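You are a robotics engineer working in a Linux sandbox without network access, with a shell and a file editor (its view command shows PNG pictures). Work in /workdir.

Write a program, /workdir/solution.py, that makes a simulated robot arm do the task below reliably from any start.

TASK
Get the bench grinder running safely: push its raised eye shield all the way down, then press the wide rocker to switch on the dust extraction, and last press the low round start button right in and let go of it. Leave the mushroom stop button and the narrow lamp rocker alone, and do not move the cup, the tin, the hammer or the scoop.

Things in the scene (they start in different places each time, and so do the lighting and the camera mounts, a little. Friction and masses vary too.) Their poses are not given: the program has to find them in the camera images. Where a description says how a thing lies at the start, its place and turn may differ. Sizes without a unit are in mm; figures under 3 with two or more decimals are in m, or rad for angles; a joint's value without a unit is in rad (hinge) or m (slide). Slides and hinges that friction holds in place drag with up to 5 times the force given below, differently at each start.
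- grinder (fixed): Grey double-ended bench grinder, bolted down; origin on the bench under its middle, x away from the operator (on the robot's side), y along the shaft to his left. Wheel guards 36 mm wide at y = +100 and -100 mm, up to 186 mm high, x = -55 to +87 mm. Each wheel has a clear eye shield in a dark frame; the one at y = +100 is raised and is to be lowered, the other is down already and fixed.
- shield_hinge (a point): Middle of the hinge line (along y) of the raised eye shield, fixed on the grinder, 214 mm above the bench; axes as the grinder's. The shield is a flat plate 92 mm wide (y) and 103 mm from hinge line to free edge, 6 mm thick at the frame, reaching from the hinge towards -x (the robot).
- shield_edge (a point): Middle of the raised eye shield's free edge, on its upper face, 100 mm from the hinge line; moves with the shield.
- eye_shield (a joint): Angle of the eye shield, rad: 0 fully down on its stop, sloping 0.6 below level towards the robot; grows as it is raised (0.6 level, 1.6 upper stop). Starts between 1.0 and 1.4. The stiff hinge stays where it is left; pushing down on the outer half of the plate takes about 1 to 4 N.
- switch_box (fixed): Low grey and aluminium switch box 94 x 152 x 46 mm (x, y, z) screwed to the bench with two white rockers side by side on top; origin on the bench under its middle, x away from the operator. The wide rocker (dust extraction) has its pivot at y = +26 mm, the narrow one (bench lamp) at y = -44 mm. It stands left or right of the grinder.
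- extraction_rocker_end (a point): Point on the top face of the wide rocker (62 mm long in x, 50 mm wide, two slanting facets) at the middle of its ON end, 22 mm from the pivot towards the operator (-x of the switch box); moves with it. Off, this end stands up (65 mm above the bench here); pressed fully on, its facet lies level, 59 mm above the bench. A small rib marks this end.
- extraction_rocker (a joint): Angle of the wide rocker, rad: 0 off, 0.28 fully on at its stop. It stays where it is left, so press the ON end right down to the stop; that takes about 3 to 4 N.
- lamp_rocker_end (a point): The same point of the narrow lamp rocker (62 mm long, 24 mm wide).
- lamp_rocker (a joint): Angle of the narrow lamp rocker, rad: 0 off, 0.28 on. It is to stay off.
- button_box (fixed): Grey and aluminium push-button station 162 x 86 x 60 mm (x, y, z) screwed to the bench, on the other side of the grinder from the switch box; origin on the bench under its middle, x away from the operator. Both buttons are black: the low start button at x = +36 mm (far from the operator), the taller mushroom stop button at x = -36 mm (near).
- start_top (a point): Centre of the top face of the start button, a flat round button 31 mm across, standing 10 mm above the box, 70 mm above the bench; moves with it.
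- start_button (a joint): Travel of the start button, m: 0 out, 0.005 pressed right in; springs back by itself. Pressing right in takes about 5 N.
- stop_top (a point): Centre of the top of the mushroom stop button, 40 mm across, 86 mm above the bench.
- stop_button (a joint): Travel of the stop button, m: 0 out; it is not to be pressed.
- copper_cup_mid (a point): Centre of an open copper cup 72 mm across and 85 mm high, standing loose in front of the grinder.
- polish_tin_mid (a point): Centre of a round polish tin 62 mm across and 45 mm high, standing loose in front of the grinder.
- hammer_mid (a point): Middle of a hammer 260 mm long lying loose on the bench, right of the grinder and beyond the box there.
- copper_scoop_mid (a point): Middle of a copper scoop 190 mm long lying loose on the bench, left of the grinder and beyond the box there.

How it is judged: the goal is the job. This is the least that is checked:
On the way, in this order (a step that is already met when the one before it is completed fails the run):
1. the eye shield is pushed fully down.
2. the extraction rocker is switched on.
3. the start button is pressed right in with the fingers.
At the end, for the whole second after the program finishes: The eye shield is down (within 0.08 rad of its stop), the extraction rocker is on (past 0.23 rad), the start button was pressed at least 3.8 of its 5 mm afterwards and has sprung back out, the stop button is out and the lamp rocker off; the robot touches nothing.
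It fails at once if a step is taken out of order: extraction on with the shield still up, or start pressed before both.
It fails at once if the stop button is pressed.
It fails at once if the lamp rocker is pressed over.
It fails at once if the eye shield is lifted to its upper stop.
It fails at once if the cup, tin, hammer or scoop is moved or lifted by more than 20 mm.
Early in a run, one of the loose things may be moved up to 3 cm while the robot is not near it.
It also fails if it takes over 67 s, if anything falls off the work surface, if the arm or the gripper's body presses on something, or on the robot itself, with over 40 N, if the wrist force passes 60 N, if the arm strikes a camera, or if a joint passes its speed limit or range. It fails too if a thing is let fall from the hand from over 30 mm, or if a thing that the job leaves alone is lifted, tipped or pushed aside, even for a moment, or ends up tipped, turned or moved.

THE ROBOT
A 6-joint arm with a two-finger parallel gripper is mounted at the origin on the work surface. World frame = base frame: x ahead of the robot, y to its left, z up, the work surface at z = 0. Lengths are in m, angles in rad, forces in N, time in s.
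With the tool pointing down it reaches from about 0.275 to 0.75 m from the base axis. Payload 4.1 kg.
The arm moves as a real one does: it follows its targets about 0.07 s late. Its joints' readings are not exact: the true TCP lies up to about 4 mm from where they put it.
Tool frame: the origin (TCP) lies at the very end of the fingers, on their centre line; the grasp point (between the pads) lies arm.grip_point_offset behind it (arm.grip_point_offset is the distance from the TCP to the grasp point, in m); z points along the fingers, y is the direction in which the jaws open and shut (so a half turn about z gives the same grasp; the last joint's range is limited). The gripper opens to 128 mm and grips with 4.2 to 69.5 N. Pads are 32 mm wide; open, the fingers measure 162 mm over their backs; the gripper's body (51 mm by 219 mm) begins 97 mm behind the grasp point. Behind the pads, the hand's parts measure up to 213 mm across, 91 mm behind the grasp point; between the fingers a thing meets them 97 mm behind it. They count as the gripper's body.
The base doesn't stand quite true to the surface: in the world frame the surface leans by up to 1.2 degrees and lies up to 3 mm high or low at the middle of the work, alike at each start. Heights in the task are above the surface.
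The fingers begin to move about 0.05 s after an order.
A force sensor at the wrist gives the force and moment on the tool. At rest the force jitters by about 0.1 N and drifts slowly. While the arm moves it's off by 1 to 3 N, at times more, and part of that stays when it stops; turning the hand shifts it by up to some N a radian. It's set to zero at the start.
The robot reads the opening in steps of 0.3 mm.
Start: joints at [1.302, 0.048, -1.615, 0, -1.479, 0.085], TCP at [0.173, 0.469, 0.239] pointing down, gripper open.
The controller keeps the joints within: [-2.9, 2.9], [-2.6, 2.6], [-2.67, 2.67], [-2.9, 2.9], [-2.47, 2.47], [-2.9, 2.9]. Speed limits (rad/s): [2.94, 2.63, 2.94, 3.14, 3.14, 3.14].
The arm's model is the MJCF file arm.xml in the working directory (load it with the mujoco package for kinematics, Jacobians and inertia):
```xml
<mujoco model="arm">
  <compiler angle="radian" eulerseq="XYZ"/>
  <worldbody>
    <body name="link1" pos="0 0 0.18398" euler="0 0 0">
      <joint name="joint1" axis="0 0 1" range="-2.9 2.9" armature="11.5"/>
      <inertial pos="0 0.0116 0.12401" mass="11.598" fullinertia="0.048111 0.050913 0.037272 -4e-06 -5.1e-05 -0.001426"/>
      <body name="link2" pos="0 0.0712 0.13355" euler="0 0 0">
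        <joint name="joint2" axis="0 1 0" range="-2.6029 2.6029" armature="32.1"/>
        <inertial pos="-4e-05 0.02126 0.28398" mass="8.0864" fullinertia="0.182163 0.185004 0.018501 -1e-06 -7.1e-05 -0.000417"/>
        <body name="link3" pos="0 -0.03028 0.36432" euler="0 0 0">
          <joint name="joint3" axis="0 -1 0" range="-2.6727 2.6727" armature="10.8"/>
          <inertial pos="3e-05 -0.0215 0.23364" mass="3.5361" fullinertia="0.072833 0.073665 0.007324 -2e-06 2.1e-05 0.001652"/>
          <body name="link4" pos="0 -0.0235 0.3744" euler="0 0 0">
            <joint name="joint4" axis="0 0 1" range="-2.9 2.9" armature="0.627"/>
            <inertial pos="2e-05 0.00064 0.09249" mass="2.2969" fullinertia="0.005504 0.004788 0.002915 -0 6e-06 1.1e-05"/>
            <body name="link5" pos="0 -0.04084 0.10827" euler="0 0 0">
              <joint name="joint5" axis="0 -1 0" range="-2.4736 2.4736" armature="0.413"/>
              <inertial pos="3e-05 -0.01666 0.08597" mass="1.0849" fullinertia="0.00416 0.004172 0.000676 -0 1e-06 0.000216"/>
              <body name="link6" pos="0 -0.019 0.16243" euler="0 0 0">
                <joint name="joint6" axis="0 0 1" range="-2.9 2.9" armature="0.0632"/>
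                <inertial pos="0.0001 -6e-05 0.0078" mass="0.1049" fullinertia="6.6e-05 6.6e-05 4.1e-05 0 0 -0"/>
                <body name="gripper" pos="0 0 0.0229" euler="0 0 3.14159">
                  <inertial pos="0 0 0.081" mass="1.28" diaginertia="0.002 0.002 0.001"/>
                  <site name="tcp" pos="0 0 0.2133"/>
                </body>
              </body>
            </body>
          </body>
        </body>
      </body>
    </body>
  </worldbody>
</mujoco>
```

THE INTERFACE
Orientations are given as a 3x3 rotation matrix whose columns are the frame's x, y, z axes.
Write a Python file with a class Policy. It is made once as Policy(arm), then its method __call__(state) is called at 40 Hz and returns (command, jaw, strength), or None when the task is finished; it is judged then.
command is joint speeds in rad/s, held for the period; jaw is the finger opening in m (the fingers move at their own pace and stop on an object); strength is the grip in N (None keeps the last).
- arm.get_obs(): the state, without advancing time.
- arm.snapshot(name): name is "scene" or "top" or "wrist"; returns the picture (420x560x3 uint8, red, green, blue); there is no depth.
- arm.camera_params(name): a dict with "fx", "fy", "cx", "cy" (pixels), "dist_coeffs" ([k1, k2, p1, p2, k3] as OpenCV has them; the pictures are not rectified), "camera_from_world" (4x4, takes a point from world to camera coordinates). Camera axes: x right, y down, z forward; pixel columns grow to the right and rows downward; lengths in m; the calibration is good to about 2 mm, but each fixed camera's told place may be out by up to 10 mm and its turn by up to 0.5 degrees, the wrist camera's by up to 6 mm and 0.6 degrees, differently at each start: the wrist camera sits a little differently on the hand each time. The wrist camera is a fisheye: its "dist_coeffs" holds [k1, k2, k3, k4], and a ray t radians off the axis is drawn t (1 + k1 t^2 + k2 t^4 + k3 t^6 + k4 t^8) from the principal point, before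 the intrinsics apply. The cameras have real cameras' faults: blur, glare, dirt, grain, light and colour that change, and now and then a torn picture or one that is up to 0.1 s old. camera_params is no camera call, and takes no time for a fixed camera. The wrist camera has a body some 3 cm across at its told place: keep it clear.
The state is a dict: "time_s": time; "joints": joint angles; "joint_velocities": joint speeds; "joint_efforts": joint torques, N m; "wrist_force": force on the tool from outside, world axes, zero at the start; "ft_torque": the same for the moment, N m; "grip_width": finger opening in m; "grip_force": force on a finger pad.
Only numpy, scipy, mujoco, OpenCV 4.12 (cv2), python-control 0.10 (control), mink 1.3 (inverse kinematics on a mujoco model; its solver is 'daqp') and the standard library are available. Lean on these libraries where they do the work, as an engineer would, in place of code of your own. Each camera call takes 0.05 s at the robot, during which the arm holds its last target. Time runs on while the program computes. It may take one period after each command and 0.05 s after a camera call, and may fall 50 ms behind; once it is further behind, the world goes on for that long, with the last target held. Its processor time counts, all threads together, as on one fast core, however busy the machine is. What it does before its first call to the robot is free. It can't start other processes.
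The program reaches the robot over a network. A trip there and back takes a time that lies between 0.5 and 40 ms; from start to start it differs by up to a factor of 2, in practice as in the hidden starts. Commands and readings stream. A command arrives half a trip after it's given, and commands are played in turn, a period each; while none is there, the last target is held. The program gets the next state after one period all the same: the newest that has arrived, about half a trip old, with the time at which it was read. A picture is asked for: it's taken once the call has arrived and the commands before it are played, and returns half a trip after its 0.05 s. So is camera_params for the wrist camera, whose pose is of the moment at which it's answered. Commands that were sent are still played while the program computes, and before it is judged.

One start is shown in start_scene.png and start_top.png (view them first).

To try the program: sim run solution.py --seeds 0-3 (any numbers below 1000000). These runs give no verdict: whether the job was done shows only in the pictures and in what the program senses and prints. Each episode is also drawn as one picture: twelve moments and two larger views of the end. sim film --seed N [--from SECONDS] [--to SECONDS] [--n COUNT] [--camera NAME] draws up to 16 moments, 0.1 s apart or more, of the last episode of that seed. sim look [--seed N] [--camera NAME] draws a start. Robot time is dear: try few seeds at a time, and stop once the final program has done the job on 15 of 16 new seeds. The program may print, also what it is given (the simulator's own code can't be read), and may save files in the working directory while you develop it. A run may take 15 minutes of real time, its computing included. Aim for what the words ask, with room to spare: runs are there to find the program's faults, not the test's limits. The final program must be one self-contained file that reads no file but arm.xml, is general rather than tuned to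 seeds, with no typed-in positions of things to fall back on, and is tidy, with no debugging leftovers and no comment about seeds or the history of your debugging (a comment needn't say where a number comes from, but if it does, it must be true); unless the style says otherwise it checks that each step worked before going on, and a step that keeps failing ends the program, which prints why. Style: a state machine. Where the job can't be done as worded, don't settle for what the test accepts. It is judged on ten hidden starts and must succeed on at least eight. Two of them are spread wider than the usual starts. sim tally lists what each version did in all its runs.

View /workdir/start_scene.png

View /workdir/start_top.png

```bash
cd /workdir; ls -la; cat arm.xml | head -5; sim --help; sim run --help; sim look --help; sim film --help; nproc
```

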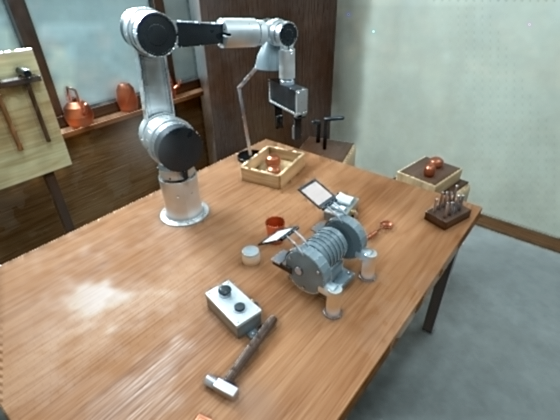

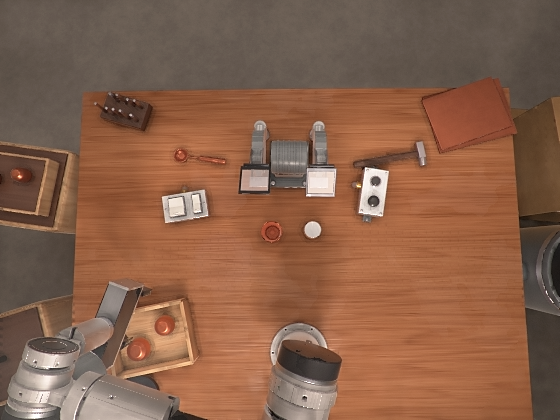

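```text
total 620
drwxr-xr-x  3 agent agent   4096 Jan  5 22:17 .
drwxr-xr-x 23 root  root    4096 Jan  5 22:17 ..
-rw-r--r--  1 agent agent   2093 Jan  1  1970 arm.xml
drwxr-xr-x  2 agent agent   4096 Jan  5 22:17 pics
-rw-r--r--  1 agent agent 314384 Jan  1  1970 start_scene.png
-rw-r--r--  1 agent agent 300788 Jan  1  1970 start_top.png
<mujoco model="arm">
  <compiler angle="radian" eulerseq="XYZ"/>
  <worldbody>
    <body name="link1" pos="0 0 0.18398" euler="0 0 0">
      <joint name="joint1" axis="0 0 1" range="-2.9 2.9" armature="11.5"/>
usage: sim [-h] {run,look,film,tally} ...

positional arguments:
  {run,look,film,tally}

options:
  -h, --help            show this help message and exit
usage: sim run [-h] [--seeds SEEDS] [--film] program

positional arguments:
  program

options:
  -h, --help     show this help message and exit
  --seeds SEEDS
  --film
usage: sim look [-h] [--seed SEED] [--camera CAMERA]

options:
  -h, --help       show this help message and exit
  --seed SEED
  --camera CAMERA
usage: sim film [-h] [--seed SEED] [--from START] [--to STOP] [--n N]
                [--camera CAMERA]

options:
  -h, --help       show this help message and exit
  --seed SEED
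  --from START
  --to STOP
  --n N
  --camera CAMERA
4
```

```bash
cd /workdir; for s in 1 2 3 4 5 6; do sim look --seed $s --camera top; done; sim look --seed 1 --camera wrist; sim look --seed 1; ls pics; sim tally; python -c "import matplotlib, torch"
```

```text
picture: /workdir/pics/look_1.png
picture: /workdir/pics/look_2.png
picture: /workdir/pics/look_3.png
picture: /workdir/pics/look_4.png
picture: /workdir/pics/look_5.png
picture: /workdir/pics/look_6.png
picture: /workdir/pics/look_7.png
picture: /workdir/pics/look_8.png
look_1.png
look_2.png
look_3.png
look_4.png
look_5.png
look_6.png
look_7.png
look_8.png
no runs yet
Traceback (most recent call last):
  File "<string>", line 1, in <module>
    import matplotlib, torch
ModuleNotFoundError: No module named 'torch'
```

```bash
cd /workdir; python -c "
import cv2,numpy as np
im=[cv2.imread(f'pics/look_{i}.png') for i in range(1,9)]
print([i.shape for i in im])
cv2.imwrite('m.png',np.vstack([np.hstack(im[0:3]),np.hstack(im[3:6])]))"
```

View /workdir/m.png

View /workdir/pics/look_7.png

```text
[(420, 560, 3), (420, 560, 3), (420, 560, 3), (420, 560, 3), (420, 560, 3), (420, 560, 3), (420, 560, 3), (420, 560, 3)]
```

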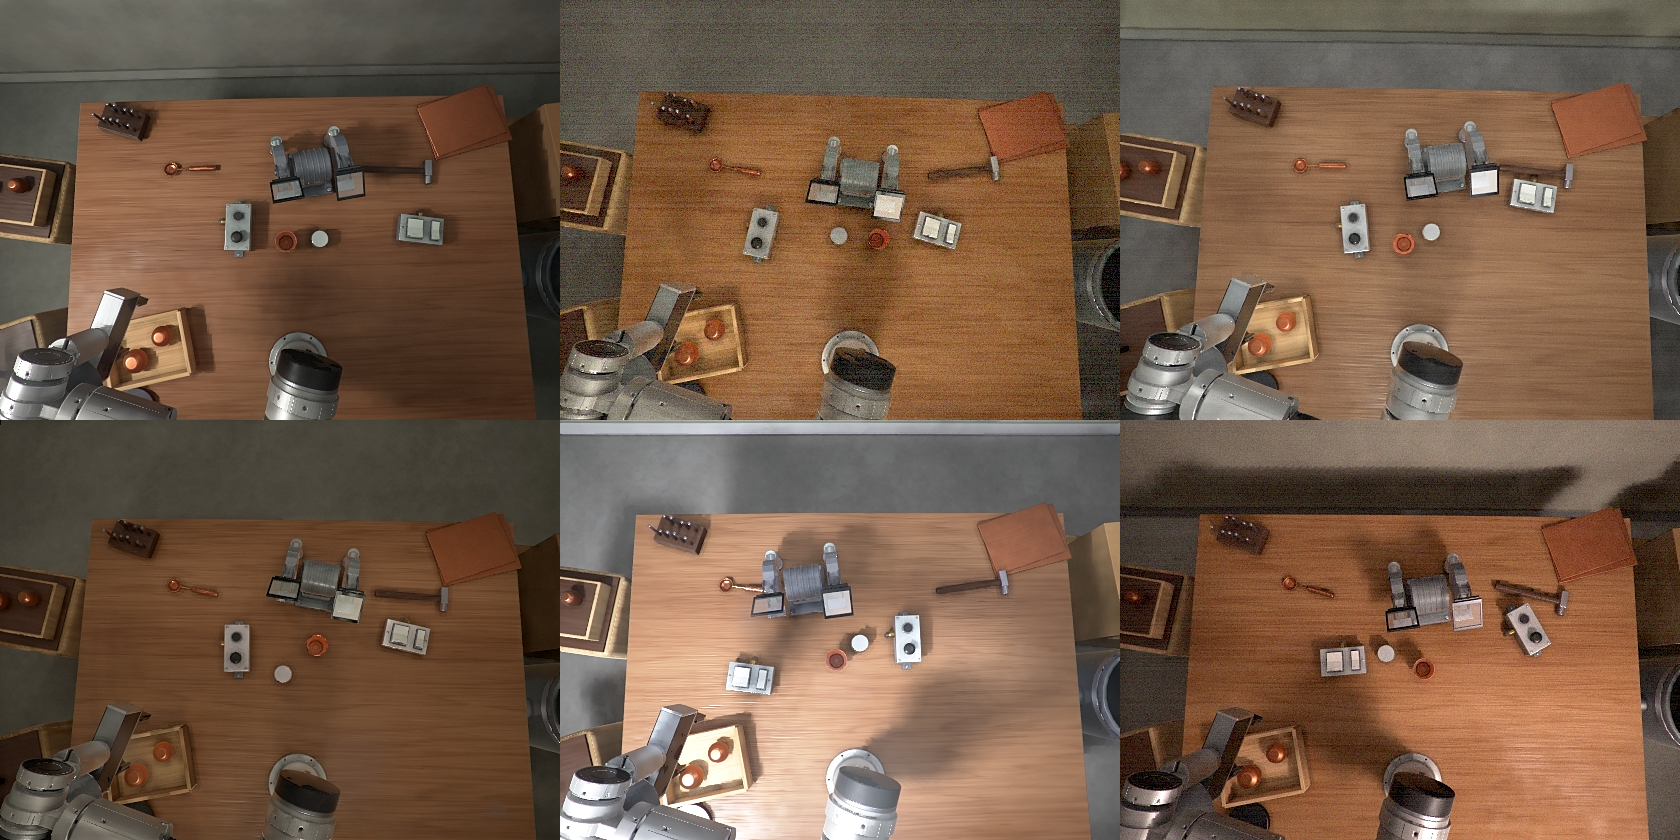

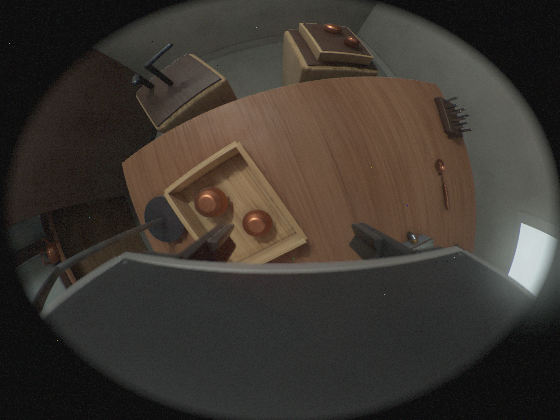

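```bash
cd /workdir; mkdir -p data; cat > probe0.py <<'E'
import numpy as np, pickle, glob, os
np.set_printoptions(precision=4,suppress=True)
class Policy:
    def __init__(s,arm): s.arm=arm
    def __call__(s,st):
        d={'st':st}
        for n in ('top','scene','wrist'):
            d[n]=([s.arm.snapshot(n) for _ in range(3)],s.arm.camera_params(n))
            p=d[n][1]; print(n,{k:v for k,v in p.items() if k!='camera_from_world'}); print(np.linalg.inv(p['camera_from_world']))
        print(st,s.arm.grip_point_offset, os.getcwd())
        pickle.dump(d,open('data/p0_%d.pkl'%(int(d['top'][0][0].sum())),'wb'))
        return None
E
time sim run probe0.py --seeds 0-1; ls data
```

```text
seed 0: ran (1.76 s)
  peaks (forces smoothed over 0.04 s; joint_speed as a share of its limit): {'wrist_N': 0.02, 'joint_speed': 0.0}
  printed:
    top {'fx': 377.475, 'fy': 377.06666666666666, 'cx': 287.94083333333333, 'cy': 210.02499999999998, 'dist_coeffs': array([-0.0546,  0.0641,  0.0003, -0.    , -0.0207])}
    [[-0.0101 -0.9933  0.1155  0.3683]
     [-0.9999  0.0088 -0.0118  0.0335]
     [ 0.0107 -0.1156 -0.9932  1.3123]
     [ 0.      0.      0.      1.    ]]
    scene {'fx': 383.55333333333334, 'fy': 383.55333333333334, 'cx': 279.5, 'cy': 209.5, 'dist_coeffs': array([-0.05,  0.06,  0.  ,  0.  ,  0.  ])}
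    [[ 0.7832  0.3429 -0.5186  1.1386]
     [ 0.6216 -0.4478  0.6427 -0.7733]
     [-0.0118 -0.8258 -0.5639  0.8882]
     [ 0.      0.      0.      1.    ]]
    wrist {'fx': 189.95666666666668, 'fy': 169.06166666666667, 'cx': 279.7741666666667, 'cy': 214.01500000000001, 'dist_coeffs': array([-0.0148, -0.0311,  0.0097, -0.001 ])}
    [[ 0.9381 -0.3384 -0.0736  0.1783]
     [-0.3463 -0.9169 -0.1984  0.5375]
     [-0.0003  0.2116 -0.9774  0.432 ]
     [ 0.      0.      0.      1.    ]]
    {'time_s': 0.0, 'joints': array([ 1.3019,  0.0482, -1.6145,  0.0001, -1.4789,  0.0849]), 'joint_velocities': array([ 0.0013, -0.0008, -0.0026, -0.001 , -0.0025, -0.0003]), 'joint_efforts': array([ -0.3462, -36.5041,  32.2439,  -1.4335,   0.1053,   0.0018]), 'wrist_force': array([0., 0., 0.]), 'ft_torque': array([-0.    , -0.0005,  0.0003]), 'grip_force': 0.0, 'grip_width': 0.128366} 0.0115 /workdir
seed 1: ran (1.76 s)
  peaks (forces smoothed over 0.04 s; joint_speed as a share of its limit): {'wrist_N': 0.02, 'joint_speed': 0.0}
  printed:
    top {'fx': 377.475, 'fy': 377.06666666666666, 'cx': 287.94083333333333, 'cy': 210.02499999999998, 'dist_coeffs': array([-0.0546,  0.0641,  0.0003, -0.    , -0.0207])}
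    [[-0.0199 -0.992   0.1249  0.3461]
     [-0.9998  0.0193 -0.0056  0.0458]
     [ 0.0031 -0.125  -0.9922  1.3303]
     [ 0.      0.      0.      1.    ]]
    scene {'fx': 383.55333333333334, 'fy': 383.55333333333334, 'cx': 279.5, 'cy': 209.5, 'dist_coeffs': array([-0.05,  0.06,  0.  ,  0.  ,  0.  ])}
    [[ 0.7887  0.3285 -0.5197  1.1427]
     [ 0.6148 -0.427   0.6631 -0.7939]
     [-0.0041 -0.8425 -0.5387  0.8462]
     [ 0.      0.      0.      1.    ]]
    wrist {'fx': 189.95666666666668, 'fy': 169.06166666666667, 'cx': 279.7741666666667, 'cy': 214.01500000000001, 'dist_coeffs': array([-0.0148, -0.0311,  0.0097, -0.001 ])}
    [[ 0.9381 -0.3384 -0.0736  0.1783]
     [-0.3463 -0.9169 -0.1984  0.5375]
     [-0.0003  0.2116 -0.9774  0.432 ]
     [ 0.      0.      0.      1.    ]]
    {'time_s': 0.0, 'joints': array([ 1.3019,  0.0482, -1.6145,  0.0001, -1.4789,  0.0849]), 'joint_velocities': array([-0.0005,  0.0005, -0.0022, -0.    ,  0.0025,  0.002 ]), 'joint_efforts': array([ -0.3453, -36.5098,  32.246 ,  -1.4328,   0.1101,   0.0041]), 'wrist_force': array([0., 0., 0.]), 'ft_torque': array([0.0061, 0.0041, 0.0023]), 'grip_force': 0.0, 'grip_width': 0.128366} 0.0115 /workdir
2 run
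p0_55279610.pkl
p0_72985570.pkl

real	0m3.448s
user	0m0.021s
sys	0m0.004s
```

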